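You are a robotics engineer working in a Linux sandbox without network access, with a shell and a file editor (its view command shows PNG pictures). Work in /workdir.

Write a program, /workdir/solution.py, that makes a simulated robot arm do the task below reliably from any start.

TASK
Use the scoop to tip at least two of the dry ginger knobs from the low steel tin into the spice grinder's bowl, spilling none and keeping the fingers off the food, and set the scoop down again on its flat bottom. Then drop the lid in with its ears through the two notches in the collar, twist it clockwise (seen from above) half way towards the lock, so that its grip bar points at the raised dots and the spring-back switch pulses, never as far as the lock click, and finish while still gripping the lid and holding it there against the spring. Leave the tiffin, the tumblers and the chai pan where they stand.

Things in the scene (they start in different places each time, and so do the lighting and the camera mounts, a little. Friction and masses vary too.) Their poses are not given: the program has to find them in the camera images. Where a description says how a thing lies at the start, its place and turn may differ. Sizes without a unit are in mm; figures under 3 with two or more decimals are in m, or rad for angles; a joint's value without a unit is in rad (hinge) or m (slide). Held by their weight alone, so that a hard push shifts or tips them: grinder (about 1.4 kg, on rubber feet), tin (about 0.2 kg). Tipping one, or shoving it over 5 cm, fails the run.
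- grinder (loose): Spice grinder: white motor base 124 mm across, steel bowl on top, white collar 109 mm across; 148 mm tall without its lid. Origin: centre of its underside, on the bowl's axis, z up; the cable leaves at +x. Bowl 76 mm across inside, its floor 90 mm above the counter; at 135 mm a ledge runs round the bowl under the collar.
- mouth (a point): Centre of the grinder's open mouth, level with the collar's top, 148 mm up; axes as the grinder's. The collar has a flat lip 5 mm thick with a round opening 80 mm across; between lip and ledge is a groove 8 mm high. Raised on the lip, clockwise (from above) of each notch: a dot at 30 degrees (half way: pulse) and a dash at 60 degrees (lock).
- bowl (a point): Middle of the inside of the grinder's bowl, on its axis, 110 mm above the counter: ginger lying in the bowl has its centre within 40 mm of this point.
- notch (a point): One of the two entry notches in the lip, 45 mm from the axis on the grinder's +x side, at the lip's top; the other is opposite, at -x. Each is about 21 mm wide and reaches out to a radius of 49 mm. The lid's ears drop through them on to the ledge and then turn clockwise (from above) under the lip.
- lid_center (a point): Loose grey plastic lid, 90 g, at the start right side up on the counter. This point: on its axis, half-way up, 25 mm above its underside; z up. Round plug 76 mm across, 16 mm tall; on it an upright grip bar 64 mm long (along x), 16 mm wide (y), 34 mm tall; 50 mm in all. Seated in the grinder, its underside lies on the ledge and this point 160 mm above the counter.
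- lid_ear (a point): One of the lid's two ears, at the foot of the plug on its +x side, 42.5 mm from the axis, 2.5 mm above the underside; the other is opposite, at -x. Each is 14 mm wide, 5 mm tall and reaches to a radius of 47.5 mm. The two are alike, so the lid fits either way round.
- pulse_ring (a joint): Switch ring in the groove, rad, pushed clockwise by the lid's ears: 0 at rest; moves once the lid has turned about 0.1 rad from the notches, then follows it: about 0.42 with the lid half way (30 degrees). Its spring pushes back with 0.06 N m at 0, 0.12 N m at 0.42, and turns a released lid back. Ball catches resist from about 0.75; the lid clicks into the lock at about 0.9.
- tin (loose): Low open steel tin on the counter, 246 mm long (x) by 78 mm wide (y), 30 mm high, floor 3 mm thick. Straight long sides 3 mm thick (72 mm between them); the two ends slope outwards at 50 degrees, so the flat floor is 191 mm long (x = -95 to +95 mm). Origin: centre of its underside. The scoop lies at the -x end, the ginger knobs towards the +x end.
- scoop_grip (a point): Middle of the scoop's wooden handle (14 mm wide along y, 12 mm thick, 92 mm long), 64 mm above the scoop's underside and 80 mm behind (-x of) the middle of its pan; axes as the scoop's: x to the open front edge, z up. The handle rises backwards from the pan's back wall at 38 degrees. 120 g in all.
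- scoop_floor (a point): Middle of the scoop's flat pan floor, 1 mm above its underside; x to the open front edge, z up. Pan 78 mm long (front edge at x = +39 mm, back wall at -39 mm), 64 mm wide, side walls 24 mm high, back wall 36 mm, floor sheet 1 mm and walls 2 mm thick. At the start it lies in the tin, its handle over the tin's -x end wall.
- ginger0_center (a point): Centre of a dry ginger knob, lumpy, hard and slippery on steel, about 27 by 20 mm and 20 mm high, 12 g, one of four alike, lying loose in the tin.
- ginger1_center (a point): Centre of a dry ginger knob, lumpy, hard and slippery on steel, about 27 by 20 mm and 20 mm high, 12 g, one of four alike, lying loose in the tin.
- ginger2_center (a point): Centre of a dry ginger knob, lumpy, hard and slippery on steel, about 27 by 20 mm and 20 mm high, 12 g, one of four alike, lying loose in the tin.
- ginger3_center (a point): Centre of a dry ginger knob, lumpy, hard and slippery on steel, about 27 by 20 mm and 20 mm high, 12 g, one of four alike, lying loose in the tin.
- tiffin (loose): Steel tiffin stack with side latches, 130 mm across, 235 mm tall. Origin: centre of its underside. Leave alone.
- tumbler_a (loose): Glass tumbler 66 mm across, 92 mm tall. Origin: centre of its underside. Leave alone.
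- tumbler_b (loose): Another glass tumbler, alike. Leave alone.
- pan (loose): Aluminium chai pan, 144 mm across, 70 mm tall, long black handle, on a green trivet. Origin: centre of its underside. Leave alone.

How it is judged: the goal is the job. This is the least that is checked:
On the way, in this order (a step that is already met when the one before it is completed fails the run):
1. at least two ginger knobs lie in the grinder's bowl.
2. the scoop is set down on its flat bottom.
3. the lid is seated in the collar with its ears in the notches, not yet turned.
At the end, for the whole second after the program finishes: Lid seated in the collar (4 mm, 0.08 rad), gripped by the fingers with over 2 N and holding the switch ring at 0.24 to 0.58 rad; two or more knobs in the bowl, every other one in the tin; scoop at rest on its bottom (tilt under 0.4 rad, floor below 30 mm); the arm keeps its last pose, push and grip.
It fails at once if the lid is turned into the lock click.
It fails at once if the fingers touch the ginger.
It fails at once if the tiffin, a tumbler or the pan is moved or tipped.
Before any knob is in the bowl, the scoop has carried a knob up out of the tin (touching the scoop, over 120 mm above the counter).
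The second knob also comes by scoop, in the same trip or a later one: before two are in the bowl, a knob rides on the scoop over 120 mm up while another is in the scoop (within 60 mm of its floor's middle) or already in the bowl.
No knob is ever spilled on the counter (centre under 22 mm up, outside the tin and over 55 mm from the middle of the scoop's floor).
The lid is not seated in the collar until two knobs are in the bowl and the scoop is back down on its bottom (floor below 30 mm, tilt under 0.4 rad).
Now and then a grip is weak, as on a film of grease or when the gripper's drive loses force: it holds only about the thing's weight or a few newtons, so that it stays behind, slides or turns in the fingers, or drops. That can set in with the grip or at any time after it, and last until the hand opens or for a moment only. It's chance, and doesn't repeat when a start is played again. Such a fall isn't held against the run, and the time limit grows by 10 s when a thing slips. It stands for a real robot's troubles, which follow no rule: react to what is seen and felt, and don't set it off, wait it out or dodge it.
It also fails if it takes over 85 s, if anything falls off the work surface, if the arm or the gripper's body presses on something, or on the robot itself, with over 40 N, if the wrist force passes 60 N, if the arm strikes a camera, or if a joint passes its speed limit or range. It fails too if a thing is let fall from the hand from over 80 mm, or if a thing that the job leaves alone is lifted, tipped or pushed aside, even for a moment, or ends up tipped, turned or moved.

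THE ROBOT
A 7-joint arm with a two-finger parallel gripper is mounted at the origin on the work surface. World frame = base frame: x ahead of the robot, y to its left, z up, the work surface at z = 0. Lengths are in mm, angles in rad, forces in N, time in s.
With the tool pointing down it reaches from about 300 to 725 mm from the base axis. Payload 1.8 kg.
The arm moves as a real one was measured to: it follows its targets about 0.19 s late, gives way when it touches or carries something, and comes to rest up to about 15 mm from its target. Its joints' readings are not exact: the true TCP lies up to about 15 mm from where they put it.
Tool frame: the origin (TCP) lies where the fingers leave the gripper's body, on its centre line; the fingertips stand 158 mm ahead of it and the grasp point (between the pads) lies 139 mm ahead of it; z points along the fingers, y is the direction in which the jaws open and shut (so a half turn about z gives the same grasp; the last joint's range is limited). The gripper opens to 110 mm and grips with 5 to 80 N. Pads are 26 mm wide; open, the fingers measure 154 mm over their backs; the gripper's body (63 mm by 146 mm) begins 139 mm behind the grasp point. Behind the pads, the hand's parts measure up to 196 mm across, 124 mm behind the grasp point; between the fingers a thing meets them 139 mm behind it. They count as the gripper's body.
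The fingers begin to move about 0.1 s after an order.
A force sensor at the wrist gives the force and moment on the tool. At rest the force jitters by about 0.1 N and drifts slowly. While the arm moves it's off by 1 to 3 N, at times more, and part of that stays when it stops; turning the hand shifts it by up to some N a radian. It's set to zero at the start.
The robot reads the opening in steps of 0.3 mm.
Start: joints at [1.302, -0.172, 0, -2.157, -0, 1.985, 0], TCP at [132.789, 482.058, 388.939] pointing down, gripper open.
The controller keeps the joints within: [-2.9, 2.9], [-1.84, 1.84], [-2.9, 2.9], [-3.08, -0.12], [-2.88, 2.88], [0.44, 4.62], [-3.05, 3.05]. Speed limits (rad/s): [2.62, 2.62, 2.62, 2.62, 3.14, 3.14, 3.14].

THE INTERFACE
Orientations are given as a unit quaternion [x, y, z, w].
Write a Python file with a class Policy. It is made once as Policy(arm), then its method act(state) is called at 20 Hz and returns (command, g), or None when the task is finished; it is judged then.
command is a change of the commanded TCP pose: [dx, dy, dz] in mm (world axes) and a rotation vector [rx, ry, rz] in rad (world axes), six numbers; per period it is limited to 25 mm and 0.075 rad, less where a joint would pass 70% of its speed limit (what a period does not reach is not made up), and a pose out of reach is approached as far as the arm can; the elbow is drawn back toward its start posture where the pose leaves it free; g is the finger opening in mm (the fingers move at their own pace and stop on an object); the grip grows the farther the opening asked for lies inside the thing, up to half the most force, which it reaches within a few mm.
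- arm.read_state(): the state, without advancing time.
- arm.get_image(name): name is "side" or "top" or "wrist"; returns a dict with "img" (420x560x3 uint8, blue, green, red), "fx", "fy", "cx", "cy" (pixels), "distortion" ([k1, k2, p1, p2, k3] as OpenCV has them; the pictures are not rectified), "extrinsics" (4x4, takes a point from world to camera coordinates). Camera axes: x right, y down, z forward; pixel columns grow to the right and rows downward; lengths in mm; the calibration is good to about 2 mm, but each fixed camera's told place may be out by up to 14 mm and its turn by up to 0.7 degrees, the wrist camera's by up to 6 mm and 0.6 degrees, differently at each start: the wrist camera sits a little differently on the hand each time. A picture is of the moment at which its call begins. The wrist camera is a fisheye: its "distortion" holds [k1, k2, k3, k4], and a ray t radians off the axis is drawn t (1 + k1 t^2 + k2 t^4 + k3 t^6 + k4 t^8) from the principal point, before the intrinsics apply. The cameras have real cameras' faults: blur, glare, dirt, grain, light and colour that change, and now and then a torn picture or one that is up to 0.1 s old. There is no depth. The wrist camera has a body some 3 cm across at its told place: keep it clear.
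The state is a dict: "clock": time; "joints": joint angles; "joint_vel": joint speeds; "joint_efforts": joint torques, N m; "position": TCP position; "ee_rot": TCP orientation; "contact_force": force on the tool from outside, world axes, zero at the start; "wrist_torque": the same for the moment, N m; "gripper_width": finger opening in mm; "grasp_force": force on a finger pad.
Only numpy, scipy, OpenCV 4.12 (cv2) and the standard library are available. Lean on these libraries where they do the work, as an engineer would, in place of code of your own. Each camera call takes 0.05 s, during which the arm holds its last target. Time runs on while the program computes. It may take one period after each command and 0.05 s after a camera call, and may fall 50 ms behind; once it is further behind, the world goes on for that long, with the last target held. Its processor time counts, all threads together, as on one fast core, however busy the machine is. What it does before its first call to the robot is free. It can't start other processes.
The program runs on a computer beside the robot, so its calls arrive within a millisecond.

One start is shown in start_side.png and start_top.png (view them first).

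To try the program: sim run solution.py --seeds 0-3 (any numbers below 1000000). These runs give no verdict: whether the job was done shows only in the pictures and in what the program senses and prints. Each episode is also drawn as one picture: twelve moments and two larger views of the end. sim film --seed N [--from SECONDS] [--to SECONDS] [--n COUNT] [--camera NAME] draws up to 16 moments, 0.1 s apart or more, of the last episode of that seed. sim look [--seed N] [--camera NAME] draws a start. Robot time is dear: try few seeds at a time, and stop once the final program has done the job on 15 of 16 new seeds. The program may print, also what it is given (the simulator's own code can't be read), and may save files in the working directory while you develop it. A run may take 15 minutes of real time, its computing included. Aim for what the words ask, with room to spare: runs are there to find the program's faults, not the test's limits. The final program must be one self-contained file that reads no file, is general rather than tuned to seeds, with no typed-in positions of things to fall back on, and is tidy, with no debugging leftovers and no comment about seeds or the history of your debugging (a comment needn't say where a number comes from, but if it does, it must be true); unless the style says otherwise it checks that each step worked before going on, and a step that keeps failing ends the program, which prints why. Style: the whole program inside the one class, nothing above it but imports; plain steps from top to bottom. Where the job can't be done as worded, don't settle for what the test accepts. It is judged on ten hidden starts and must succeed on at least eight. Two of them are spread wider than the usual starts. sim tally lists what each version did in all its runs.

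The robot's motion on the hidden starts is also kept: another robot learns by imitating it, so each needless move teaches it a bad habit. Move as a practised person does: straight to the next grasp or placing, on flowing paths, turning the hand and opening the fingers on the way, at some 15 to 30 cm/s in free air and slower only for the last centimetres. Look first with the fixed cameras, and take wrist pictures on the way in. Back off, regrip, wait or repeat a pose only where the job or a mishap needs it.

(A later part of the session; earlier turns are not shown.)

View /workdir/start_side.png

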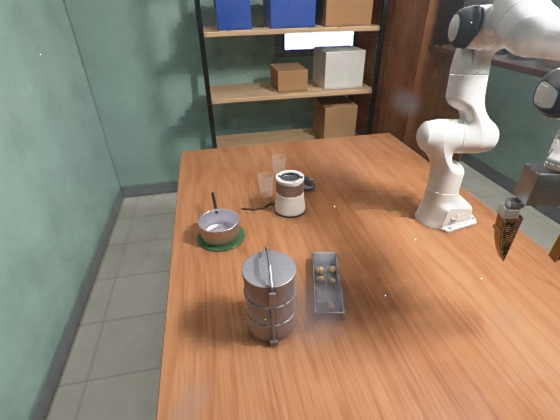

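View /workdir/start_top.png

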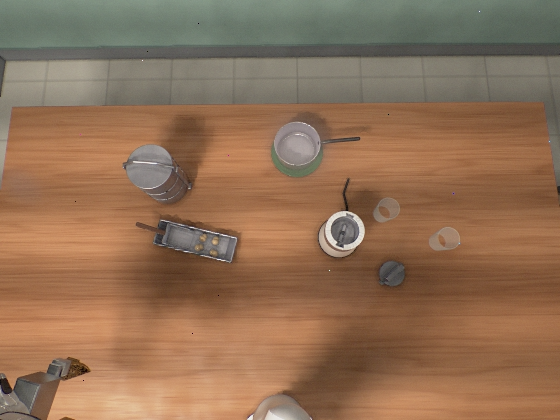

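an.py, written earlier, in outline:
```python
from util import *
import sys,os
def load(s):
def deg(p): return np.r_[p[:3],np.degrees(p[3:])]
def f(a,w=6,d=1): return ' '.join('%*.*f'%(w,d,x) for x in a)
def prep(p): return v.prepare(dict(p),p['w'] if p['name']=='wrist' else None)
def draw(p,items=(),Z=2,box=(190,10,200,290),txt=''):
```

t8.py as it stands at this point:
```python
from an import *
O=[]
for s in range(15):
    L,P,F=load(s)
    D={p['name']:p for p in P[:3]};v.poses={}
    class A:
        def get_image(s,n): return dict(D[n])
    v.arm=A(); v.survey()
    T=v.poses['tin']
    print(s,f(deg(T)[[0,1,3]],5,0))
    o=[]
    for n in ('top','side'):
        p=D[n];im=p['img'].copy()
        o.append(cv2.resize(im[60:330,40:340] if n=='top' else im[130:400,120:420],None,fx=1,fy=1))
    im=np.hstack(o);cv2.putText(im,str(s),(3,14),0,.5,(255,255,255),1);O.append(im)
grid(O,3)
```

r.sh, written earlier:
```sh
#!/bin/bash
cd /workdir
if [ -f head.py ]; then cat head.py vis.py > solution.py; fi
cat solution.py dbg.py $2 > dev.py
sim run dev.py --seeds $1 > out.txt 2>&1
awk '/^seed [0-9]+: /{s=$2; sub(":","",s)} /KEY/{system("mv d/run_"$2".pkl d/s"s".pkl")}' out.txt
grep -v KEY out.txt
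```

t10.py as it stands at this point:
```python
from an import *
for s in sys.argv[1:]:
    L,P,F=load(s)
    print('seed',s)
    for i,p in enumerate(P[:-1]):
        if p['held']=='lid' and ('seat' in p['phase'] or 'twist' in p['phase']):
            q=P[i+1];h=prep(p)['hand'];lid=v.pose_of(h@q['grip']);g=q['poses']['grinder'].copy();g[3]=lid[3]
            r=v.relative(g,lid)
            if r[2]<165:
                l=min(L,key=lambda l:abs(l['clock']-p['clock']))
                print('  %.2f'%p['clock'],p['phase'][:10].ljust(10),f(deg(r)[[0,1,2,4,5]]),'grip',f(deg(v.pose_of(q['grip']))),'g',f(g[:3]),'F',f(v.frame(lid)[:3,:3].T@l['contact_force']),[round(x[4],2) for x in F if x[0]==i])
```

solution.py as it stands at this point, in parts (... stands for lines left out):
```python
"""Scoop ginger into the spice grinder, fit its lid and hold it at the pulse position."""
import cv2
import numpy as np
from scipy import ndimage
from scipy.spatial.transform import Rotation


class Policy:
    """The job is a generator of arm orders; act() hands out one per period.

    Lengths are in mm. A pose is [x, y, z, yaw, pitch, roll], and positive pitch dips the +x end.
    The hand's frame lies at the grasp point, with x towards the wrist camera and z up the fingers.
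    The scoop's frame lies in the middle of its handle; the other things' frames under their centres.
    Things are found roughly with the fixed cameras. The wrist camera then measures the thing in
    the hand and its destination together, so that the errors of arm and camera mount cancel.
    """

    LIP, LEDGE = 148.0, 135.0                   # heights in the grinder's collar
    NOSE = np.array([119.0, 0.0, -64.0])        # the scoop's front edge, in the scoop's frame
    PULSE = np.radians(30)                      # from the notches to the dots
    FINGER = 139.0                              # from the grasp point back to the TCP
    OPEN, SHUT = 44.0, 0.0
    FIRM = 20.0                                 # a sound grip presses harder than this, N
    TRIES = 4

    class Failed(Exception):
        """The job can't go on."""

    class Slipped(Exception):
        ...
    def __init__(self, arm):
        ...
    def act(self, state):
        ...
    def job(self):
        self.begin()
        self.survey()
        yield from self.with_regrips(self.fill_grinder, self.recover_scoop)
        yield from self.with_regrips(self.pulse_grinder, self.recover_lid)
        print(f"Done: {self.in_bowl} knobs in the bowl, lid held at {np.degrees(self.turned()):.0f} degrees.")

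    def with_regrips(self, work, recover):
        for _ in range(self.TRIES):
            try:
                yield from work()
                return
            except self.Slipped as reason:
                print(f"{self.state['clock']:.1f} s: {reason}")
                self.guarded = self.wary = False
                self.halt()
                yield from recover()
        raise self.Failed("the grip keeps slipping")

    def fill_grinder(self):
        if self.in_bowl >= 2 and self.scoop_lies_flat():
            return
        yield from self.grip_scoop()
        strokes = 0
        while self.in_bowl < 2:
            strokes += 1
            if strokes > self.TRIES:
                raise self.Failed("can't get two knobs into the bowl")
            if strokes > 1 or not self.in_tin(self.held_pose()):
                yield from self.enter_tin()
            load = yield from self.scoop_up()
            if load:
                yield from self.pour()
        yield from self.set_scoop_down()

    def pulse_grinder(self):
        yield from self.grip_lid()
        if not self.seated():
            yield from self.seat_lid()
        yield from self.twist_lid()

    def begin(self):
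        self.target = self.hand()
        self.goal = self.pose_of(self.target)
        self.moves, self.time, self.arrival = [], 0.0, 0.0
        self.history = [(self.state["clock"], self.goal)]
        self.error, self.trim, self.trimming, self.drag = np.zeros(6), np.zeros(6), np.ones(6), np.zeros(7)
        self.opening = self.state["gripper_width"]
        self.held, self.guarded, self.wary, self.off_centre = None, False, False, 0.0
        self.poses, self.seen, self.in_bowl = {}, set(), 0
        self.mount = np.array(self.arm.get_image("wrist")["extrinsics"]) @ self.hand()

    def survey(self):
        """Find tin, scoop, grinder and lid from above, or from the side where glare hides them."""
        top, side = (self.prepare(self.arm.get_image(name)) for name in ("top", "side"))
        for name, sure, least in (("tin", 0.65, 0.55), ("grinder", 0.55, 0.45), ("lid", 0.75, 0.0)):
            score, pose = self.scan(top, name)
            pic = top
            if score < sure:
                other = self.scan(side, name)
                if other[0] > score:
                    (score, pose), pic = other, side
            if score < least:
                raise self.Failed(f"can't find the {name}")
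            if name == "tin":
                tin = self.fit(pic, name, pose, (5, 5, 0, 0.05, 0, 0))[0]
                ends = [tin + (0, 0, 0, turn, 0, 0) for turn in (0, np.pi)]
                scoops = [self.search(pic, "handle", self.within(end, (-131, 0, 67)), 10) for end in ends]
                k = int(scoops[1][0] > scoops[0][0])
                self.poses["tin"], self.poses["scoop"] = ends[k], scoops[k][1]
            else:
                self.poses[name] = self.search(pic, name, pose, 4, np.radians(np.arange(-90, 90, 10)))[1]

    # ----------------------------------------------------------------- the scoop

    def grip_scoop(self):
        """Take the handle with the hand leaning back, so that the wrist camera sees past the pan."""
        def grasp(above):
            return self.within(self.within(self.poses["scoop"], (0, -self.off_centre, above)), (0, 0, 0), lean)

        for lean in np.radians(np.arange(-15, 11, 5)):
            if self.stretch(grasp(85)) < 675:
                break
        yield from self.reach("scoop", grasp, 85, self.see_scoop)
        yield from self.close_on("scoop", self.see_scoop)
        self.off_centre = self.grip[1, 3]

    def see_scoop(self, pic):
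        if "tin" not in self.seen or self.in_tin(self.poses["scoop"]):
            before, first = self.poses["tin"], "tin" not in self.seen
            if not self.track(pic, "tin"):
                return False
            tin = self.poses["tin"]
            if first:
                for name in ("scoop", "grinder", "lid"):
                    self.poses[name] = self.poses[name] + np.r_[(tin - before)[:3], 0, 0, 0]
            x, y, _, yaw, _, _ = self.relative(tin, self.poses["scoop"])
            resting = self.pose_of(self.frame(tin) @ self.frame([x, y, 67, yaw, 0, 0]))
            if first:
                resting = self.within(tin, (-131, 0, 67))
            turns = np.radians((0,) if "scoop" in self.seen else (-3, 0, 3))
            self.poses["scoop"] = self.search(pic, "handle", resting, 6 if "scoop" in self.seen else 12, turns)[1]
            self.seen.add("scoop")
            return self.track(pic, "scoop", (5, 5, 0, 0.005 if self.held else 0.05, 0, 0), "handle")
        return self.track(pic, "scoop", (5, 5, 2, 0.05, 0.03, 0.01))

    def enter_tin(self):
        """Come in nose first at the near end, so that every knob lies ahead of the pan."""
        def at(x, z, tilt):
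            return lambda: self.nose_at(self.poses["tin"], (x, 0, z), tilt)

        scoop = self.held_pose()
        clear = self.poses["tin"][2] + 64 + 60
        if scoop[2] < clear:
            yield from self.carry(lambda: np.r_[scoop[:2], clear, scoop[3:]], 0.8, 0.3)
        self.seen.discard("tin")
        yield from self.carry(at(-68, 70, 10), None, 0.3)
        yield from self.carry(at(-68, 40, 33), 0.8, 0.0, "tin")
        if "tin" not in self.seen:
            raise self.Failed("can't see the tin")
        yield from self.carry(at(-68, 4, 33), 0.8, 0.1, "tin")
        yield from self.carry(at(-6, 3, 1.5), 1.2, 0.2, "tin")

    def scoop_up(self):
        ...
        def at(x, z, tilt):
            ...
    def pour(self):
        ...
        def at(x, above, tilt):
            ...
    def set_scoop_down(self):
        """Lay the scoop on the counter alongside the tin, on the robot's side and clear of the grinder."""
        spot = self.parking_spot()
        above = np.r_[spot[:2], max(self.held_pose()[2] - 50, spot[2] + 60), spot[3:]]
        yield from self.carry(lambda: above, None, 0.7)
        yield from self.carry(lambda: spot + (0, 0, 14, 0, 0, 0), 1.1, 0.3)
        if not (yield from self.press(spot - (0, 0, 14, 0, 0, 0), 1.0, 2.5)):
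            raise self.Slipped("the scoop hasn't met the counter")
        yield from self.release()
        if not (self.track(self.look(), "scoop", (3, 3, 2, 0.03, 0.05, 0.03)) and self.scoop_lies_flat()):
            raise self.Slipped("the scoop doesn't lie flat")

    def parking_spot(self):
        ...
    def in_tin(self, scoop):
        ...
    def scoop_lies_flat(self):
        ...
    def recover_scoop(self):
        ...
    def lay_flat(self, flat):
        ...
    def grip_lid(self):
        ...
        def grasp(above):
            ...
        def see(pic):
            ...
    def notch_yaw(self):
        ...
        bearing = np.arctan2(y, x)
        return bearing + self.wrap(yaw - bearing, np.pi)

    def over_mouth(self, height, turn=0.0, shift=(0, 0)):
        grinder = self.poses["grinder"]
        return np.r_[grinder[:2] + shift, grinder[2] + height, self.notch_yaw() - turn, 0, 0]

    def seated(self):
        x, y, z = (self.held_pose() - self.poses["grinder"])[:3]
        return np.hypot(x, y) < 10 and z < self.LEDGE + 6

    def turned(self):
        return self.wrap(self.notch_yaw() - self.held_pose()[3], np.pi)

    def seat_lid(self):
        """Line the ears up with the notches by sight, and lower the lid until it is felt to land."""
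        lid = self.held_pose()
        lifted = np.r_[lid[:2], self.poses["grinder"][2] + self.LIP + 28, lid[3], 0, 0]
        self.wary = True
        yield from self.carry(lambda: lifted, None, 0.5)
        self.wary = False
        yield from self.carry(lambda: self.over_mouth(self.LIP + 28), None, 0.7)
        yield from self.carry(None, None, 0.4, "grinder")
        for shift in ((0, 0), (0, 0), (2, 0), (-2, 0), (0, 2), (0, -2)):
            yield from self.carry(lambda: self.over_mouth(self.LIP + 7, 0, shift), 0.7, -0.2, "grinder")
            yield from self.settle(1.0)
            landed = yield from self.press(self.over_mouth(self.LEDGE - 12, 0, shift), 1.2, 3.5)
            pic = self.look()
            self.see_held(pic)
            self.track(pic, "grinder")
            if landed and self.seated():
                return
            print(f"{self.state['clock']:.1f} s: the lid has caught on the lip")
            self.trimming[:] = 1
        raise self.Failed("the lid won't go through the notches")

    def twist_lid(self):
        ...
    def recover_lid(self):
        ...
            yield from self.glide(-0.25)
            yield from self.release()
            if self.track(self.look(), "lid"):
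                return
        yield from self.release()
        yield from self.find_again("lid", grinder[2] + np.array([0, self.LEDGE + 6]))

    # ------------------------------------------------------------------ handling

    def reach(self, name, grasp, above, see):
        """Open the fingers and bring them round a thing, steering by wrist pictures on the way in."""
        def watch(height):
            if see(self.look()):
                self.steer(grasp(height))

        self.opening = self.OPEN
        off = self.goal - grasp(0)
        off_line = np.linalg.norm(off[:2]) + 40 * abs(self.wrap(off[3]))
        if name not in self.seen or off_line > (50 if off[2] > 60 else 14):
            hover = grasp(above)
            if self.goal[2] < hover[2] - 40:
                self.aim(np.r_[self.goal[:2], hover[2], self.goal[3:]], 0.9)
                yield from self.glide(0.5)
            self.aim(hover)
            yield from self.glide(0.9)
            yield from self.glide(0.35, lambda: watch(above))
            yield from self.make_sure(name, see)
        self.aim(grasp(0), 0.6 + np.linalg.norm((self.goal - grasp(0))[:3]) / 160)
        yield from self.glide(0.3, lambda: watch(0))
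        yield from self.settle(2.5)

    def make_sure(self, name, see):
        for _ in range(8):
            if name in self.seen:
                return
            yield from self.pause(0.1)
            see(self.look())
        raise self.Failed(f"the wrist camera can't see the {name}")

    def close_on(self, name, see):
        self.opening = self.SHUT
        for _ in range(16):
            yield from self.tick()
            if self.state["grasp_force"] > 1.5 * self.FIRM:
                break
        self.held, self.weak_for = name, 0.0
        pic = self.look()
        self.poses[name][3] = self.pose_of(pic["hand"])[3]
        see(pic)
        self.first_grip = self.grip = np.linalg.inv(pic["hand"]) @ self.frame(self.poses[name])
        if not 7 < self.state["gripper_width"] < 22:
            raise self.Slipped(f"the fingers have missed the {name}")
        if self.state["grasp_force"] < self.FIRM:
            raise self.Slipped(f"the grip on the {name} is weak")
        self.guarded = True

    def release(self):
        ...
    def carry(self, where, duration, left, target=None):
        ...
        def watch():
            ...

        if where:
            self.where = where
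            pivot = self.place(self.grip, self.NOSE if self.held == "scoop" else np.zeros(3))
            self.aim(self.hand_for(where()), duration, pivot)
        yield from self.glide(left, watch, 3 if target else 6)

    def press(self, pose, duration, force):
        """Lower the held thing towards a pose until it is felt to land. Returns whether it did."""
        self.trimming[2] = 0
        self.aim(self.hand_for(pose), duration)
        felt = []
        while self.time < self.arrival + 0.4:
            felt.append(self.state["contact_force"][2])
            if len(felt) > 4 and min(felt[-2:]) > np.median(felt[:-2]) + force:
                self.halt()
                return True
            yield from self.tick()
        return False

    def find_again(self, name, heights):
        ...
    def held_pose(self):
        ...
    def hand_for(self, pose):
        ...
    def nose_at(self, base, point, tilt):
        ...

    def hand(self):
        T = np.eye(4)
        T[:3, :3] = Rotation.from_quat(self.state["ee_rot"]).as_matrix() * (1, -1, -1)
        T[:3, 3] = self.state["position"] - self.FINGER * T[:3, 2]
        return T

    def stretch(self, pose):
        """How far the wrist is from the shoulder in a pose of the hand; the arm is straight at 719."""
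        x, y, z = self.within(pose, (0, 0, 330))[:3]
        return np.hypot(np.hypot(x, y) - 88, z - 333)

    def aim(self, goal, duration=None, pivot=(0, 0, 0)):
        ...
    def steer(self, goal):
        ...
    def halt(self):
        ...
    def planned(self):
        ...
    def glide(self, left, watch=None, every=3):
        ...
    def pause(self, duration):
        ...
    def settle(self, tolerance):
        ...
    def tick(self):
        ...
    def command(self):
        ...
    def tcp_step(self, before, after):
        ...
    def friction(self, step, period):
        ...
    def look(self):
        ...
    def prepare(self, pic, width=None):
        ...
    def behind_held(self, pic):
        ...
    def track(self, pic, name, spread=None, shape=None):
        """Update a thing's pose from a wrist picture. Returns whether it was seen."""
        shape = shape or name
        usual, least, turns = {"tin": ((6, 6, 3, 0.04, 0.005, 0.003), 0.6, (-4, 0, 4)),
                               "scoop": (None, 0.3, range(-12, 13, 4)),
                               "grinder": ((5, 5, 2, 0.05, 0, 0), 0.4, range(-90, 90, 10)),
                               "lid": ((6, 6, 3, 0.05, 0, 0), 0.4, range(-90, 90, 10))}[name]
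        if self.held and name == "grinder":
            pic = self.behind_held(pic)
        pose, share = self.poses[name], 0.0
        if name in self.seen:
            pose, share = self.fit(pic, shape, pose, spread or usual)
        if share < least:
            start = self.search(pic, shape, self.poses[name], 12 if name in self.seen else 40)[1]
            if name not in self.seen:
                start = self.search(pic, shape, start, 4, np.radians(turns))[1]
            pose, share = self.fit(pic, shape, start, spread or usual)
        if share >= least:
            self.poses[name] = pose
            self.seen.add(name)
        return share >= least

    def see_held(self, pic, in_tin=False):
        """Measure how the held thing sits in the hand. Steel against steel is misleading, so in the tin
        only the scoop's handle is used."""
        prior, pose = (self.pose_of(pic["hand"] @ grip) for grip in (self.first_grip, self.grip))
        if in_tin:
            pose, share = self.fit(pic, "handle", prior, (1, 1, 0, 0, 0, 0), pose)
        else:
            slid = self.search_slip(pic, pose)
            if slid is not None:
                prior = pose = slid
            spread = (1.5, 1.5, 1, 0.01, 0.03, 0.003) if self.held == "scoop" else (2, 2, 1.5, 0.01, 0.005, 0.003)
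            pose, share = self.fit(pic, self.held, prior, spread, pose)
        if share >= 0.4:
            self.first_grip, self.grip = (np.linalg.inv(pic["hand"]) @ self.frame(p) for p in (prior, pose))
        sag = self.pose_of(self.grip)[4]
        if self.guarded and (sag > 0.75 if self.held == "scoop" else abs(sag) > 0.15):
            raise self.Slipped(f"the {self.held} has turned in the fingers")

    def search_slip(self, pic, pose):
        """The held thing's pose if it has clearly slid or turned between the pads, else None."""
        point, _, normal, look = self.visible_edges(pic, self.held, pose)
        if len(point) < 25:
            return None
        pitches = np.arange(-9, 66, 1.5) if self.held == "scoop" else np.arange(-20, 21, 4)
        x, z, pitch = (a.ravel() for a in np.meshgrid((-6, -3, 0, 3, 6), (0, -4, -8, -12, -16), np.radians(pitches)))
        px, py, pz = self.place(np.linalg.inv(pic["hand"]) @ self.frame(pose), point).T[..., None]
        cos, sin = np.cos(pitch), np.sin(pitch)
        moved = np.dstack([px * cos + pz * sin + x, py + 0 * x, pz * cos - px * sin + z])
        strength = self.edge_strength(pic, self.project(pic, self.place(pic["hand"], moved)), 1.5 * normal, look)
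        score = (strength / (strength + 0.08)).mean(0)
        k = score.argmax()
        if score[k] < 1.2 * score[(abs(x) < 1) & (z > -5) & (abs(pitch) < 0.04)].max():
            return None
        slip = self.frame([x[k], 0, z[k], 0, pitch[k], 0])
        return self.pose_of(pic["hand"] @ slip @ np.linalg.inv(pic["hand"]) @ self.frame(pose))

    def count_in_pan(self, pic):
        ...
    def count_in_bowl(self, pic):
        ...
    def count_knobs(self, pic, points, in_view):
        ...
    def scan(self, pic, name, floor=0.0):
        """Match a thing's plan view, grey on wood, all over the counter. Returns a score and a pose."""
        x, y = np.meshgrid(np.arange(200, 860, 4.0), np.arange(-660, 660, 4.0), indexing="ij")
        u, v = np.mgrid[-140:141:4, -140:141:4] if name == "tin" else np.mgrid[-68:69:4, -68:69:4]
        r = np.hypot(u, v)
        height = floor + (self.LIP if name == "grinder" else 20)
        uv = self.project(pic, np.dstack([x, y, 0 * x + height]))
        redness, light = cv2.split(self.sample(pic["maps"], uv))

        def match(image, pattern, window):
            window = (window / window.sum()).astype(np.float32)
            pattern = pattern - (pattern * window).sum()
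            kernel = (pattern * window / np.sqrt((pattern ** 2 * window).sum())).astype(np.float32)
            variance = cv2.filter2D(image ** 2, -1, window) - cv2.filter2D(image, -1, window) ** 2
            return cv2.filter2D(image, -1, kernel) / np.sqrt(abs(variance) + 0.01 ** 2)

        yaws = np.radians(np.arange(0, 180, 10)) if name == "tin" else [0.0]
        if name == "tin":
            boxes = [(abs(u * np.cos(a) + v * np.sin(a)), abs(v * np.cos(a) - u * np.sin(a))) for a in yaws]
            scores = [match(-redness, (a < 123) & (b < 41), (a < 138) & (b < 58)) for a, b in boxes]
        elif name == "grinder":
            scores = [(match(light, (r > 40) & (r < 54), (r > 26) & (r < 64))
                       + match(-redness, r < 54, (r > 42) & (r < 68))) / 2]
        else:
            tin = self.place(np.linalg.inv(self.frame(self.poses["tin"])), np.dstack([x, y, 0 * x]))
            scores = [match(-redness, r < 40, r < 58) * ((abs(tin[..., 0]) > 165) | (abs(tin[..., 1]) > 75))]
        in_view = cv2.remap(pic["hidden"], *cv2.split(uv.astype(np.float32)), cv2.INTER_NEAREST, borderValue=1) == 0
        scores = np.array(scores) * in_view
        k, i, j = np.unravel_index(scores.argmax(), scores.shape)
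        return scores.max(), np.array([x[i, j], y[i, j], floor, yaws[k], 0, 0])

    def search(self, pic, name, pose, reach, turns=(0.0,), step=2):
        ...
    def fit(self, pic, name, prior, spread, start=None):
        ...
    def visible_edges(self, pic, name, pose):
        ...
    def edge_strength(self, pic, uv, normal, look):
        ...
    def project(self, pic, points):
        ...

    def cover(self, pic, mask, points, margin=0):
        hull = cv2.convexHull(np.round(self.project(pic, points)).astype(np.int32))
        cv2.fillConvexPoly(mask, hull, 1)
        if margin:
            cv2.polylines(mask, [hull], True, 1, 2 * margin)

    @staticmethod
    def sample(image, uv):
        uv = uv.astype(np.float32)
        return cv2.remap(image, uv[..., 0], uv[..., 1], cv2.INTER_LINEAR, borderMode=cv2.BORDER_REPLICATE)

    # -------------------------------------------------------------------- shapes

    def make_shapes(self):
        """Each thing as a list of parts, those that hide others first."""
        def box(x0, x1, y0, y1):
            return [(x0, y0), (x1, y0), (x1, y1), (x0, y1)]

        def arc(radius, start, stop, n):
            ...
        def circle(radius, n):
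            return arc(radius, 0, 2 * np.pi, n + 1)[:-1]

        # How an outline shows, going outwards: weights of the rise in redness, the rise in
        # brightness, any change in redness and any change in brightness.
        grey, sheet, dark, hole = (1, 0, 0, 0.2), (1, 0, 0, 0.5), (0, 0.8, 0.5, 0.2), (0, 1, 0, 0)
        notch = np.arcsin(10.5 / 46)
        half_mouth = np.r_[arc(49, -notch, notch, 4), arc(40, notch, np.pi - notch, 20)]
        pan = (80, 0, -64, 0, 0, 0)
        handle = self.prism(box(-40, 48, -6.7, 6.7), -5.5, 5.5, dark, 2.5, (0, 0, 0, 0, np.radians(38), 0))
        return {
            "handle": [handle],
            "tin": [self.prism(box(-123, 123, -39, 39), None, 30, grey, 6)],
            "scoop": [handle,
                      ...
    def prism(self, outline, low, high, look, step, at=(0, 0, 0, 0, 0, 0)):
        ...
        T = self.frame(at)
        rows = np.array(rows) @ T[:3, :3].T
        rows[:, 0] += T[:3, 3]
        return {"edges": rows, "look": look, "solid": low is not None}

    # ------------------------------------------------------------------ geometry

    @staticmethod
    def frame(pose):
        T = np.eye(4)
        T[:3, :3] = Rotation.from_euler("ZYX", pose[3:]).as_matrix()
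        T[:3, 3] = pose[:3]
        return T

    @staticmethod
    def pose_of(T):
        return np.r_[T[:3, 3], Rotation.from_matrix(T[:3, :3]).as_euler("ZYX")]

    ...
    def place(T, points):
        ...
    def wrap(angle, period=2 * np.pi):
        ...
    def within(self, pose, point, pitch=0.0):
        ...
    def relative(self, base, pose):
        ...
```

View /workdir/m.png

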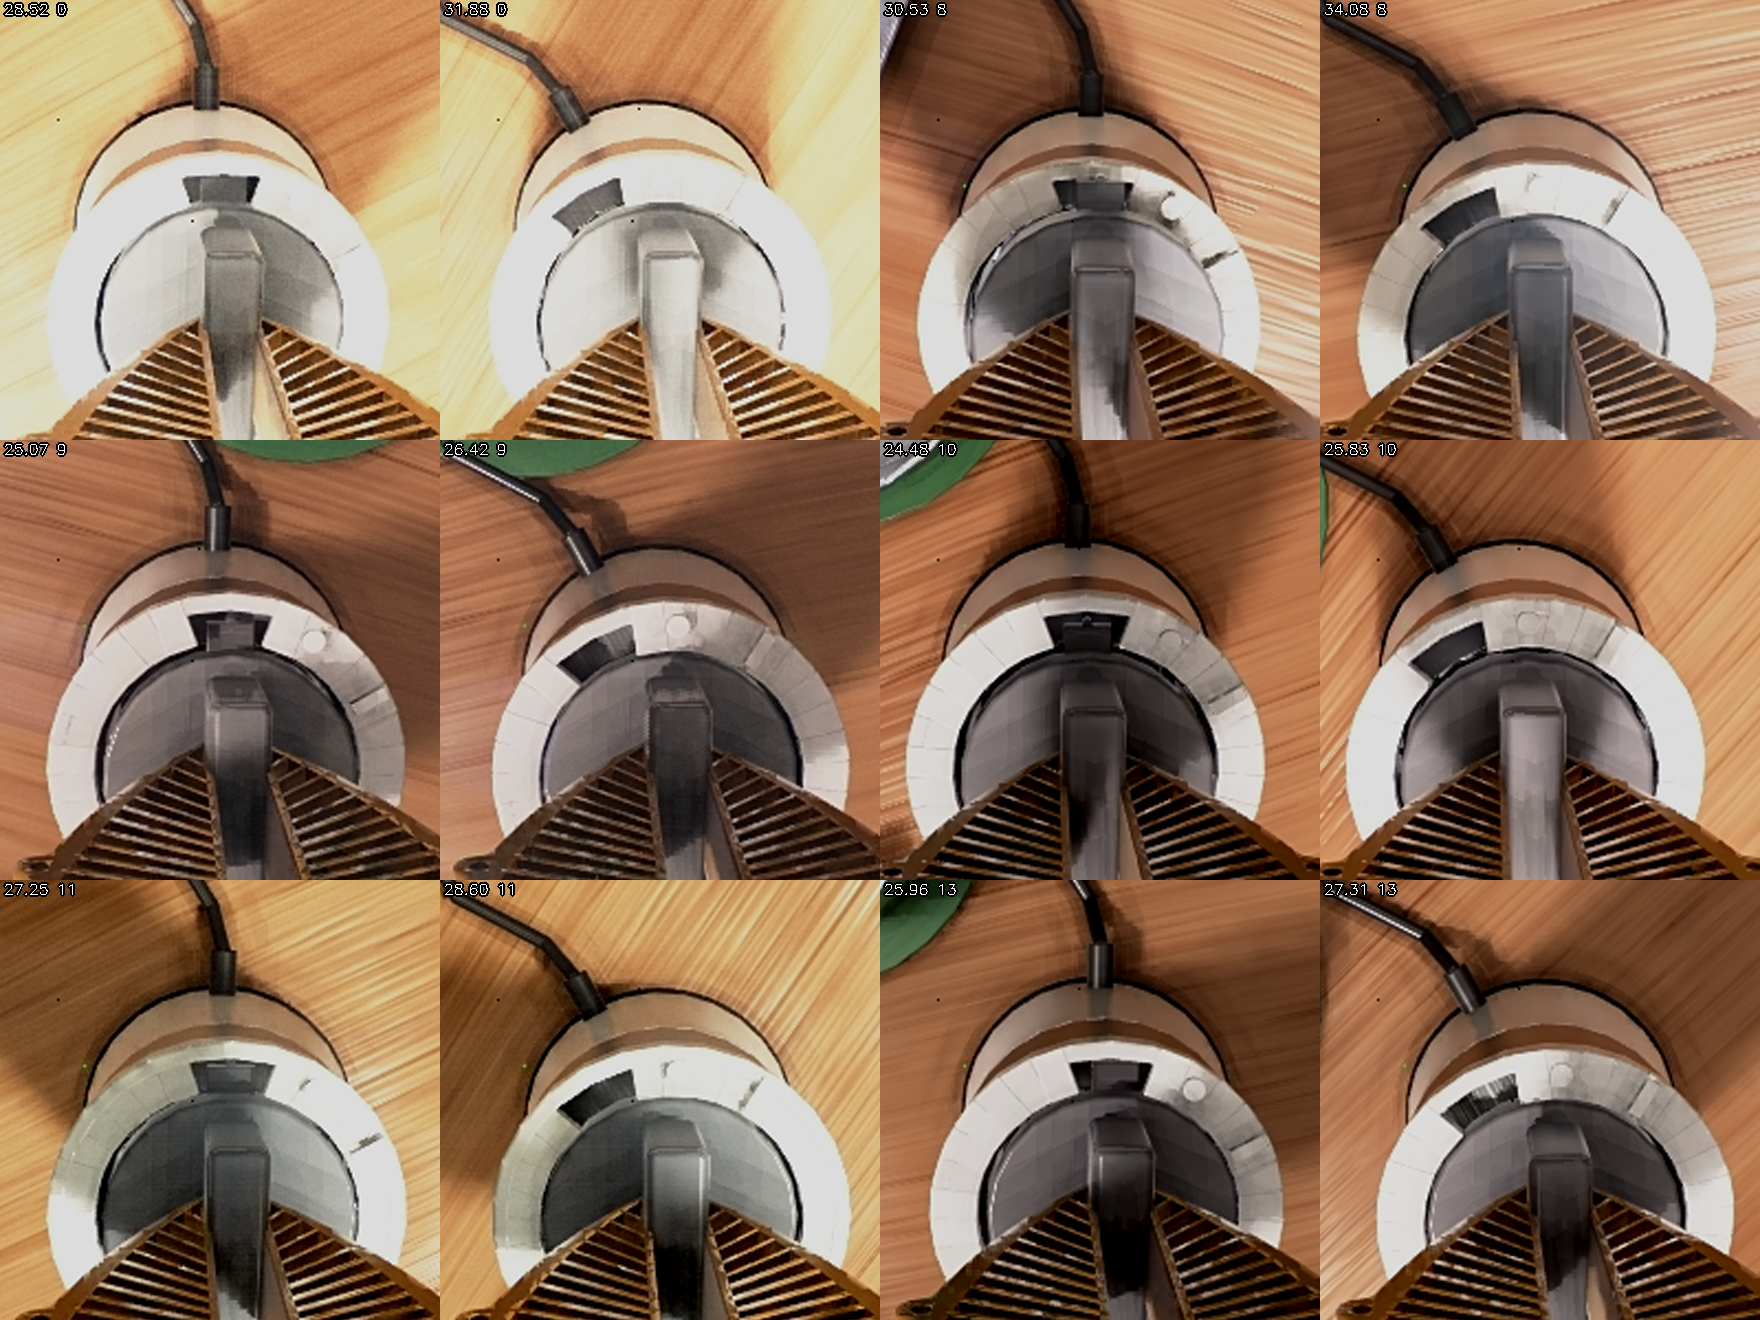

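```bash
cd /workdir && cat > t13.py <<'E'
from an import *
for s in sys.argv[1:]:
    L,P,F=load(s)
    I=[i for i,l in enumerate(L) if 'press' in l['phase'] and ('lid' in l['phase'])]
    if not I: continue
    j=I[0]
    while j+1 in I: j+=1
    R=list(range(j-56,j+1))[::2]
    p=[p for p in P if p['clock']>=L[j]['clock']-.01][0];g=p['poses']['grinder']
    lid=[v.pose_of(v.frame(L[i]['hand'])@p['grip'])-g for i in R]
    print(s,'z',f([x[2] for x in lid],4,0),'|',L[I[0]]['clock']-L[R[0]]['clock'])
    print(s,'x',f([x[0] for x in lid],4,1));print(s,'y',f([x[1] for x in lid],4,1))
E
python3 t13.py 1 2 4 8 9 10 11 12 13 14
```

```text
8 z   57   80  118  137  152  172  180  181  178  177  177  172  164  159  155  154  154  154  154  154  154  154  154  154  154  154  152  149  145 | 2.5500000000000007
8 x 105.2 105.2 105.6 105.0 100.1 90.0 81.9 61.0 40.6 23.6 14.1  3.6 -0.1 -1.2 -1.5 -1.5 -1.5 -1.5 -1.6 -1.6 -1.5 -1.5 -1.5 -1.3 -0.2  0.8  1.5  2.1  2.5
8 y -153.6 -152.0 -151.2 -150.8 -145.6 -127.7 -113.9 -87.6 -58.9 -31.7 -17.3 -3.4 -0.0  0.1  0.1  0.1  0.1  0.1  0.1  0.1  0.1  0.1  0.1  0.0 -0.3 -0.6 -0.8 -1.0 -1.3
9 z    8   37   59   82  119  138  154  172  177  178  177  176  175  174  174  171  165  161  157  155  155  155  153  151  148  145  141  137  133 | 2.400000000000002
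9 x -118.4 -115.7 -112.9 -113.7 -114.1 -113.4 -112.1 -101.9 -94.2 -85.4 -69.6 -54.3 -43.9 -26.4 -15.9 -5.0 -0.7  0.7  0.9  0.4  0.6  1.1  1.3  0.8 -0.0 -0.8 -1.3 -1.4 -1.3
9 y -217.4 -216.3 -215.6 -215.2 -215.8 -215.4 -210.0 -191.7 -177.6 -159.4 -122.9 -91.9 -73.7 -42.8 -24.7 -5.5  1.3  0.7 -0.7 -1.0 -1.1 -1.2 -1.2 -1.2 -1.1 -0.9 -0.7 -0.6 -0.5
10 z  173  178  180  178  175  174  174  171  166  159  155  154  154  154  154  154  155  155  155  155  155  154  152  150  147  144  140  136  133 | 2.099999999999998
10 x -142.1 -130.3 -114.9 -82.9 -64.2 -38.0 -15.8 -1.5  1.8  3.3  2.3  2.0  2.1  2.2  2.3  2.4  2.2  1.8  1.3  0.9  0.8  0.7  0.4 -0.4 -1.2 -2.0 -1.9 -2.1 -1.9
10 y -114.3 -107.0 -95.6 -71.1 -56.7 -37.4 -20.3 -5.8  0.7  2.4  2.5  2.5  2.2  1.8  1.5  1.2  1.1  1.2  1.3  1.3  1.3  1.3  1.3  1.3  1.4  1.4  1.0  0.7  0.5
11 z  181  180  177  177  178  178  177  174  167  158  154  151  151  151  152  153  154  154  154  154  154  154  154  153  150  146  142  137  133 | 2.1999999999999993
11 x -27.0 -25.4 -19.9 -16.4 -10.6 -6.9 -4.6 -3.7 -2.4 -2.7 -3.2 -2.9 -2.8 -2.3 -1.2  0.1  0.9  1.1  1.2  1.1  0.9  1.0  1.0  0.2 -0.4 -0.8 -0.9 -0.8 -0.6
11 y -215.3 -191.2 -150.8 -127.4 -88.4 -55.9 -30.9 -19.1 -6.8 -1.6 -0.6 -0.5 -0.4 -0.5 -0.8 -1.2 -1.4 -1.3 -1.2 -1.1 -0.9 -0.8 -0.7 -0.1  0.3  0.5  0.5  0.5  0.5
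12 z  152  170  177  178  176  175  175  169  161  156  151  150  150  152  153  154  154  154  154  154  154  154  153  151  147  143  139  135  132 | 2.1000000000000014
12 x 120.1 107.0 95.7 69.3 43.9 22.5 10.9 -1.6 -5.1 -4.8 -3.2 -3.2 -2.2 -0.7  0.6  1.4  1.6  1.6  1.6  1.6  1.6  1.6  0.7 -0.7 -1.5 -2.0 -1.9 -1.7 -1.0
12 y -129.4 -114.8 -102.8 -79.4 -55.5 -33.3 -21.5 -9.4 -5.2 -4.2 -2.6 -1.8 -1.8 -2.1 -2.2 -2.1 -2.0 -1.8 -1.8 -1.8 -1.8 -1.7 -1.5 -1.1 -0.9 -0.7 -0.5 -0.2 -0.1
13 z  137  153  171  177  177  176  176  172  163  157  151  151  153  155  156  157  156  155  155  155  154  154  153  150  147  145  143  138  133 | 2.150000000000002
13 x -50.9 -50.1 -43.2 -35.2 -29.3 -19.2 -13.3 -8.4 -5.0 -3.7 -3.2 -3.1 -1.3  0.5  1.5  1.6  1.6  1.2  0.7  0.4  0.4  0.2 -0.1 -0.7 -1.5 -1.4 -0.3  0.1  0.0
13 y -143.4 -137.0 -115.7 -91.8 -74.6 -39.1 -16.4  6.7 11.3  8.7  2.5 -1.2 -1.7 -2.1 -2.3 -2.4 -2.2 -1.9 -1.6 -1.4 -1.4 -1.4 -1.4 -1.3 -1.2 -0.7 -0.1  0.0  0.3
14 z  174  174  176  177  177  176  176  176  176  176  175  174  168  162  158  155  154  154  154  154  154  154  154  154  151  147  143  138  134 | 2.3000000000000007
14 x -1.3 -0.7 -0.1 -0.2 -0.4 -0.2 -0.0  0.3  0.7  0.6  0.4  0.4  0.1 -1.2 -2.0 -1.7 -1.4 -1.2 -1.0 -0.9 -0.9 -0.6 -0.2  0.4  0.8  0.8  0.6  0.3  0.2
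14 y -138.6 -128.7 -110.3 -100.0 -89.0 -70.5 -59.5 -47.7 -30.6 -19.3 -10.8 -6.1 -0.7  1.3  1.2  1.0  0.9  0.7  0.3 -0.0 -0.1 -0.0  0.0  0.0 -0.1 -0.2 -0.2 -0.2 -0.2
```

```bash
cd /workdir && cat ed.py && cat > e1.py <<'E'
exec(open('ed.py').read())
rep('"""Scoop ginger into the spice grinder, fit its lid and hold it at the pulse position."""\n','')
rep('''    """The job is a generator of arm orders; act() hands out one per period.

''','''    """Scoop ginger into the spice grinder, fit its lid and hold it at the pulse position.

    The job is a generator of arm orders; act() hands out one per period.
''')
rep('OPEN, SHUT = 44.0, 0.0','OPEN, SHUT = 40.0, 0.0')
between('    def pulse_grinder(self):','    def begin(self):','''    def pulse_grinder(self):
        yield from self.grip_lid()
        for tries, shift in enumerate(((0, 0), (0, 0), (2, 0), (-2, 0), (0, 2), (0, -2))):
            if not self.seated:
                yield from self.lower_lid(shift)
                # A lid that keeps landing high may have slid in the fingers: twisting it will tell.
                self.seated = self.lid_height() < self.LEDGE + 5 + 3 * tries
            if self.seated:
                if (yield from self.twist_lid()):
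                    return
                yield from self.turn_lid(0.0)
                self.seated = False
            print(f"{self.state['clock']:.1f} s: the lid has caught on the lip")
        raise self.Failed("the lid won't go through the notches")

''')
rep('self.poses, self.seen, self.in_bowl = {}, set(), 0','self.poses, self.seen, self.in_bowl, self.seated = {}, set(), 0, False')
rep('"""Find tin, scoop, grinder and lid from above, or from the side where glare hides them."""','"""Find the things from above, or from the side where glare hides them."""')
rep('(("tin", 0.65, 0.55), ("grinder", 0.55, 0.45), ("lid", 0.75, 0.0)):','(("tin", 0.65, 0.55), ("grinder", 0.55, 0.45), ("lid", 0.75, 0), ("tiffin", 0.5, 0)):')
rep('''            else:
                self.poses[name] = self.search(pic, name, pose, 4, np.radians''','''            elif name == "tiffin":
                self.poses[name] = self.search(pic, name, pose, 30)[1]
            else:
                self.poses[name] = self.search(pic, name, pose, 4, np.radians''')
between('    def grip_scoop(self):','    def see_scoop','''    def grip_scoop(self):
        def grasp(above):
            return self.within(self.poses["scoop"], grip[:3] + (0, -self.off_centre, above), grip[4])

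        grip = self.choose_grip()
        yield from self.reach("scoop", grasp, 85, self.see_scoop)
        yield from self.close_on("scoop", self.see_scoop)
        self.off_centre = self.grip[1, 3]

    def choose_grip(self):
        """The hand's pose on the handle. The wrist camera sees best past the pan with the hand leaning
        back; it leans forward, or grips higher or lower, as far as the tiffin and the arm's reach demand."""
        def cost(grip):
            hands = [start @ self.frame(grip) for start in stroke]
            gap = min(self.tiffin_gap(hand, 14 if k else self.OPEN) for k, hand in enumerate(hands))
            overreach = max(self.stretch(self.place(hands[0], (0, 0, 330)) + (0, 0, 85)) - 675, 0)
            return overreach - min(gap, 25) + 8 * grip[4] + 0.2 * abs(grip[0])

        steps = ((20, 2, 0), (60, 2, 0), (96, 2, 0), (76, 29, -16), (74, 44, -24), (80, 110, -22))
        stroke = [self.frame(self.poses["scoop"])]
        stroke += [self.frame(self.nose_at(self.poses["tin"], (x, 0, z), tilt)) for x, z, tilt in steps]
        return min((np.array([-0.79 * up, 0, 0.62 * up, 0, lean, 0])
                    for up in (-10, 0, 20) for lean in np.radians(np.arange(-15, 31, 5))), key=cost)

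    def tiffin_gap(self, hand, width):
        """Room between the hand's outline and the tiffin, with its straps and peaked carrying handle."""
        outline = ((13, width / 2 + 10, -19), (14, width / 2 + 28, 25), (16, width / 2 + 45, 66),
                   (20, width / 2 + 45, 124), (32, 73, 139), (32, 73, 170), (32, 73, 205))
        sides = np.array([(i, j, 1) for i in (-1, 0, 1) for j in (-1, 1)])
        x, y, z = (self.place(hand, sides[:, None] * outline) - self.poses["tiffin"][:3]).T
        r = np.hypot(x, y)
        return np.maximum(r - 74, z - np.interp(r, (0, 74), (235, 203))).min()

''')
rep('for name in ("scoop", "grinder", "lid"):','for name in ("scoop", "grinder", "lid", "tiffin"):')
rep('at(-68, 70, 10), None, 0.3)','at(-60, 70, 20), None, 0.3)')
rep('''        if not (yield from self.press(spot - (0, 0, 14, 0, 0, 0), 1.0, 2.5)):''','''        self.aim(self.hand_for(spot - (0, 0, 14, 0, 0, 0)), 1.0)
        if not (yield from self.land(2.5)):''')
between('    def seated(self):','    def turned','''    def lid_height(self):
        return self.held_pose()[2] - self.poses["grinder"][2]

''')
between('    def seat_lid(self):','    # ------------------------------------------------------------------ handling','''    def lower_lid(self, shift):
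        """Line the ears up with the notches by sight, and lower the lid until it is felt to land."""
        lid = self.held_pose()
        lifted = np.r_[lid[:2], self.poses["grinder"][2] + self.LIP + 26, lid[3], 0, 0]
        self.trimming[:], self.wary = 1, True
        yield from self.carry(lambda: lifted, None, 0.5)
        self.wary = False
        yield from self.carry(lambda: self.over_mouth(self.LIP + 26, 0, shift), None, 0.7)
        yield from self.carry(None, None, 0.25, "grinder")
        yield from self.carry(lambda: self.over_mouth(self.LEDGE - 12, 0, shift), 2.3, 1.35, "grinder")
        if not (yield from self.land(3.5)):
            raise self.Slipped("the lid hasn't met the grinder")
        self.see_lid_on_grinder()

    def twist_lid(self):
        """Turn the lid to the dots and check by sight that it is there. Returns whether its ear is under the lip."""
        for _ in range(self.TRIES):
            yield from self.turn_lid(self.PULSE)
            pic = self.see_lid_on_grinder()
            if self.state["grasp_force"] < self.FIRM:
                raise self.Slipped("the grip on the lid is weak")
            if abs(self.turned() - self.PULSE) < np.radians(4):
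                return self.ear_hidden(pic)
        raise self.Failed("the lid won't turn to the dots")

    def turn_lid(self, angle):
        """Turn the lid about its own axis, keeping the push that it landed with."""
        self.trimming[:], self.wary = (0, 0, 0, 1, 0, 0), self.guarded
        lid, rest = self.pose_of(self.frame(self.goal) @ self.grip), angle - self.turned()
        self.aim(self.hand_for(lid - (0, 0, 0, rest, 0, 0)), 0.4 + abs(rest), self.grip[:3, 3])
        yield from self.glide(-0.4)

    def see_lid_on_grinder(self):
        pic = self.look()
        self.see_held(pic)
        self.track(pic, "grinder")
        return pic

    def ear_hidden(self, pic):
        """Whether the lip is as white where the ear would lie on it as it is to either side."""
        x, y = np.mgrid[43:48, -3:4]
        lip = self.frame(np.r_[self.over_mouth(self.LIP + 2)[:3], self.pose_of(pic["hand"])[3], 0, 0])
        light = [np.median(self.sample(pic["maps"], self.project(pic, self.place(
            lip @ self.frame([0, 0, 0, turn, 0, 0]), np.dstack([x, y, 0 * x]))))[..., 1]) for turn in (0, -0.4, -0.8)]
        return light[0] > min(light[1:]) - 0.2

    def recover_lid(self):
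        """Put a lid that is still between the fingers back down; look for one that has dropped."""
        grinder = self.poses["grinder"]
        if self.held and self.state["gripper_width"] > 6:
            if self.seated:
                yield from self.turn_lid(0.1)
            else:
                self.see_held(self.look())
                over = np.linalg.norm((self.held_pose() - grinder)[:2]) < 60
                self.aim(self.hand_for(self.over_mouth(self.LIP - 6) if over else self.poses["lid"]))
                yield from self.glide(-0.25)
            yield from self.release()
            if self.track(self.look(), "lid"):
                return
        yield from self.release()
        yield from self.find_again("lid", grinder[2] + np.array([0, self.LEDGE + 6]))
        self.seated = self.seated and self.poses["lid"][2] > grinder[2] + 100

''')
between('    def press(self','        felt = []','''    def land(self, force):
        """Go on with the move under way until the held thing is felt to land. Returns whether it did."""
        self.trimming[2] = 0
''')
between('    def stretch(self','    def aim','''    @staticmethod
    def stretch(wrist):
        """How far a place of the wrist is from the shoulder; the arm is straight at 719."""
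        return np.hypot(np.hypot(*wrist[:2]) - 88, wrist[2] - 333)

''')
rep('''"lid": ((6, 6, 3, 0.05, 0, 0), 0.4''','''"lid": ((6, 6, 0 if self.seated else 3, 0.05, 0, 0), 0.4''')
between('        if in_tin:\n            pose, share','    def search_slip','''        if in_tin:
            pose, share = self.fit(pic, "handle", prior, (1, 1, 0, 0, 0, 0), pose)
        else:
            on_collar = self.held == "lid" and np.linalg.norm((pose - self.poses["grinder"])[:2]) < 110
            slid = None if on_collar else self.search_slip(pic, pose)
            if slid is not None:
                prior = pose = slid
            spread = (1.5, 1.5, 1, 0.01, 0.03, 0.003) if self.held == "scoop" else (2, 2, 1.5, 0.01, 0.005, 0.003)
            pose, share = self.fit(pic, self.held, prior, spread, pose)
        if share >= 0.4:
            self.first_grip, self.grip = (np.linalg.inv(pic["hand"]) @ self.frame(p) for p in (prior, pose))
        if self.guarded and self.pose_of(self.grip)[4] > self.gripped_pitch + 0.5:
            raise self.Slipped(f"the {self.held} has turned in the fingers")

''')
rep('''        if not 7 < self.state["gripper_width"] < 22:''','''        self.gripped_pitch = self.pose_of(self.grip)[4]
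        if not 7 < self.state["gripper_width"] < 22:''')
rep('if self.held == "scoop" else np.arange(-20, 21, 4)','if self.held == "scoop" else [0]')
rep('''        u, v = np.mgrid[-140:141:4, -140:141:4] if name == "tin" else np.mgrid[-68:69:4, -68:69:4]
        r = np.hypot(u, v)
        height = floor + (self.LIP if name == "grinder" else 20)
''','''        size, height = {"tin": (140, 20), "grinder": (68, self.LIP), "lid": (60, 20), "tiffin": (84, 195)}[name]
        u, v = np.mgrid[-size:size + 1:4, -size:size + 1:4]
        r = np.hypot(u, v)
''')
rep('0 * x + height]))\n        redness','0 * x + floor + height]))\n        redness')
rep('''        else:
            tin = self.place(np.linalg.inv''','''        elif name == "tiffin":
            scoop = self.poses["scoop"]
            scores = [match(-redness, r < 65, r < 84) * (np.hypot(x - scoop[0], y - scoop[1]) < 300)]
        else:
            tin = self.place(np.linalg.inv''')
rep('''            "scoop": [handle,''','''            "tiffin": [self.prism(circle(65, 80), None, 195, (1, 0, 0.3, 0.4), 5)],
            "scoop": [handle,''')
save()
E
cp solution.py sol_v1.py; python3 e1.py && cat > t8.py <<'E'
from an import *
import time
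v.seated=False
def go(D,s):
    v.poses={}
    class A:
        def get_image(s,n): return dict(D[n])
    v.arm=A(); t=time.process_time();v.survey();t1=time.process_time();g=v.choose_grip();t2=time.process_time()
    T=v.poses['tin'];h=v.frame(v.poses['scoop'])@v.frame(g)
    print(s,f(deg(T)[[0,1,3]],5,0),'tiffin',f(v.poses['tiffin'][:2],4,0),f(v.relative(T,v.poses['tiffin'])[:2],5,0),['%.2f'%v.scan(prep(D[n]),'tiffin')[0] for n in ('top','side')],'grip',f(deg(g)[[0,4]],4,0),'gap %.0f'%v.tiffin_gap(h,40),'%.2f %.2f'%(t1-t,t2-t1))
for s in range(15):
    L,P,F=load(s);go({p['name']:p for p in P[:3]},s)
for fn in sorted(glob.glob('d/g*.pkl')):
    D=pickle.load(open(fn,'rb'));go({n:dict(D[n][0],name=n) for n in ('top','side')},'g')
E
python3 t8.py
```

```text
s=open('solution.py').read()
def rep(a,b):
    global s
    assert s.count(a)>=1,a
    s=s.replace(a,b)
def between(a,b,new):
    global s
    i=s.index(a);j=s.index(b,i);s=s[:i]+new+s[j:]
def save(): open('solution.py','w').write(s)
0   502   195   278 tiffin  686  372  -150   206 ['0.89', '0.92'] grip   -0  -15 gap 53 1.25 0.02
1   517   327   268 tiffin  732  390   -70   213 ['0.86', '0.90'] grip   -0  -10 gap 74 1.66 0.02
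2   540   252   255 tiffin  756  328  -130   188 ['0.89', '0.84'] grip   -0  -10 gap 39 1.21 0.02
3   519   235   259 tiffin  720  374  -176   170 ['0.86', '0.91'] grip   -0  -15 gap 24 1.34 0.02
4   475   226   258 tiffin  724  326  -149   223 ['0.91', '0.92'] grip   -0  -15 gap 76 1.22 0.02
5   500   215   253 tiffin  740  298  -149   206 ['0.86', '0.85'] grip   -0  -15 gap 58 1.26 0.02
6   504   249   263 tiffin  698  344  -117   181 ['0.85', '0.90'] grip   -0  -15 gap 42 1.24 0.02
7   493   282   281 tiffin  690  370   -47   210 ['0.91', '0.91'] grip   -0  -15 gap 89 1.23 0.02
8   520   114   265 tiffin  756  362  -266   216 ['0.86', '0.91'] grip   -0  -15 gap 74 1.21 0.02
9   591   278   284 tiffin  730  362   -49   155 ['0.84', '0.77'] grip  -16   -5 gap 43 1.30 0.02
10   480   154   281 tiffin  690  316  -118   237 ['0.89', '0.91'] grip   -0  -15 gap 89 1.20 0.02
11   439   176   258 tiffin  670  372  -241   183 ['0.77', '0.87'] grip   -0  -15 gap 42 1.58 0.03
12   574   221   257 tiffin  734  362  -174   123 ['0.84', '0.83'] grip    8   30 gap 13 1.48 0.02
13   581   167   252 tiffin  744  352  -226    98 ['0.79', '0.89'] grip   -0   15 gap 29 1.18 0.02
14   454   243   278 tiffin  700  332   -55   256 ['0.86', '0.87'] grip   -0  -15 gap 125 1.18 0.02
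g   502   195   278 tiffin  686  372  -150   206 ['0.88', '0.92'] grip   -0  -15 gap 53 1.19 0.02
g   519   235   259 tiffin  720  374  -176   170 ['0.86', '0.91'] grip   -0  -15 gap 24 1.19 0.02
g   541   252   254 tiffin  756  328  -131   187 ['0.89', '0.84'] grip   -0  -10 gap 40 1.17 0.02
g   475   226   258 tiffin  724  326  -149   223 ['0.91', '0.93'] grip   -0  -15 gap 76 1.28 0.03
g   517   327   268 tiffin  732  390   -70   213 ['0.86', '0.90'] grip   -0  -10 gap 75 1.22 0.02
g   500   215   253 tiffin  740  298  -149   206 ['0.86', '0.84'] grip   -0  -15 gap 58 1.20 0.02
g   493   282   281 tiffin  690  370   -48   210 ['0.91', '0.91'] grip   -0  -15 gap 89 1.21 0.02
g   504   249   263 tiffin  698  344  -117   182 ['0.85', '0.90'] grip   -0  -15 gap 43 1.35 0.02
g   520   114   265 tiffin  756  362  -266   216 ['0.86', '0.91'] grip   -0  -15 gap 74 1.24 0.02
g   591   279   283 tiffin  730  362   -48   155 ['0.84', '0.77'] grip  -16   -5 gap 43 1.26 0.02
g   439   175   258 tiffin  670  372  -241   184 ['0.77', '0.90'] grip   -0  -15 gap 42 1.56 0.02
g   480   155   281 tiffin  690  316  -118   237 ['0.89', '0.91'] grip   -0  -15 gap 89 1.47 0.04
```

```bash
cd /workdir && cat > e2.py <<'E'
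exec(open('ed.py').read())
between('    def with_regrips','    def fill_grinder','''    def with_regrips(self, work, recover):
        for tries_left in reversed(range(self.TRIES + 1)):
            try:
                yield from work()
                return
            except self.Slipped as reason:
                if not tries_left:
                    raise self.Failed(f"{reason}, after {self.TRIES} regrips")
                print(f"{self.state['clock']:.1f} s: {reason}")
                self.guarded = self.wary = False
                self.halt()
                yield from recover()

''')
between('''        yield from self.glide(0.3, lambda: watch(0))''','    def make_sure','''        for order in itertools.chain(self.glide(0.3, lambda: watch(0)), self.settle(2.5)):
            yield order
            if np.linalg.norm(self.state["contact_force"]) > 12:
                self.halt()
                self.aim(grasp(above), 0.7)
                yield from self.glide(0.0)
                raise self.Slipped(f"the hand has met something on its way to the {name}")

''')
rep('import cv2\n','import itertools\n\nimport cv2\n')
save()
E
python3 e2.py; sed -i "s/'seat' in p\['phase'\]/'lower' in p['phase']/" t10.py; sed -i "s/'press' in l/'land' in l/" t13.py; sed -i "s/seat_lid\/p/lower_lid\/l/" t12.py; ./r.sh 12,13,9,0
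```

```text
seed 12: ran (17.96 s, 0.46 s of it while the program computed)
  peaks (forces smoothed over 0.04 s; joint_speed as a share of its limit): {'wrist_N': 3.89, 'joint_speed': 0.34}
  printed:
    Stopped: can't see the tin
seed 13: ran (56.78 s, 0.58 s of it while the program computed)
  peaks (forces smoothed over 0.04 s; joint_speed as a share of its limit): {'wrist_N': 7.31, 'joint_speed': 0.36}
  printed:
    25.0 s: the lid has caught on the lip
    27.4 s: the grip on the lid has gone weak
    32.4 s: the lid has caught on the lip
    37.3 s: the lid has caught on the lip
    42.1 s: the lid has caught on the lip
    47.0 s: the lid has caught on the lip
    51.9 s: the lid has caught on the lip
    Done: 2 knobs in the bowl, lid held at 30 degrees.
seed 9: ran (36.02 s, 0.62 s of it while the program computed)
  peaks (forces smoothed over 0.04 s; joint_speed as a share of its limit): {'wrist_N': 8.57, 'joint_speed': 0.58}
  printed:
    24.8 s: the lid has caught on the lip
    26.7 s: the lid has caught on the lip
    31.3 s: the lid has caught on the lip
    Done: 4 knobs in the bowl, lid held at 30 degrees.
seed 0: ran (27.37 s, 0.42 s of it while the program computed)
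  peaks (forces smoothed over 0.04 s; joint_speed as a share of its limit): {'wrist_N': 6.03, 'joint_speed': 0.42}
  printed:
    Done: 3 knobs in the bowl, lid held at 29 degrees.
seed 0 drawn, picture: /workdir/pics/film_45_0.png
seed 9 drawn, picture: /workdir/pics/film_45_9.png
seed 12 drawn, picture: /workdir/pics/film_45_12.png
seed 13 drawn, picture: /workdir/pics/film_45_13.png
4 run
```

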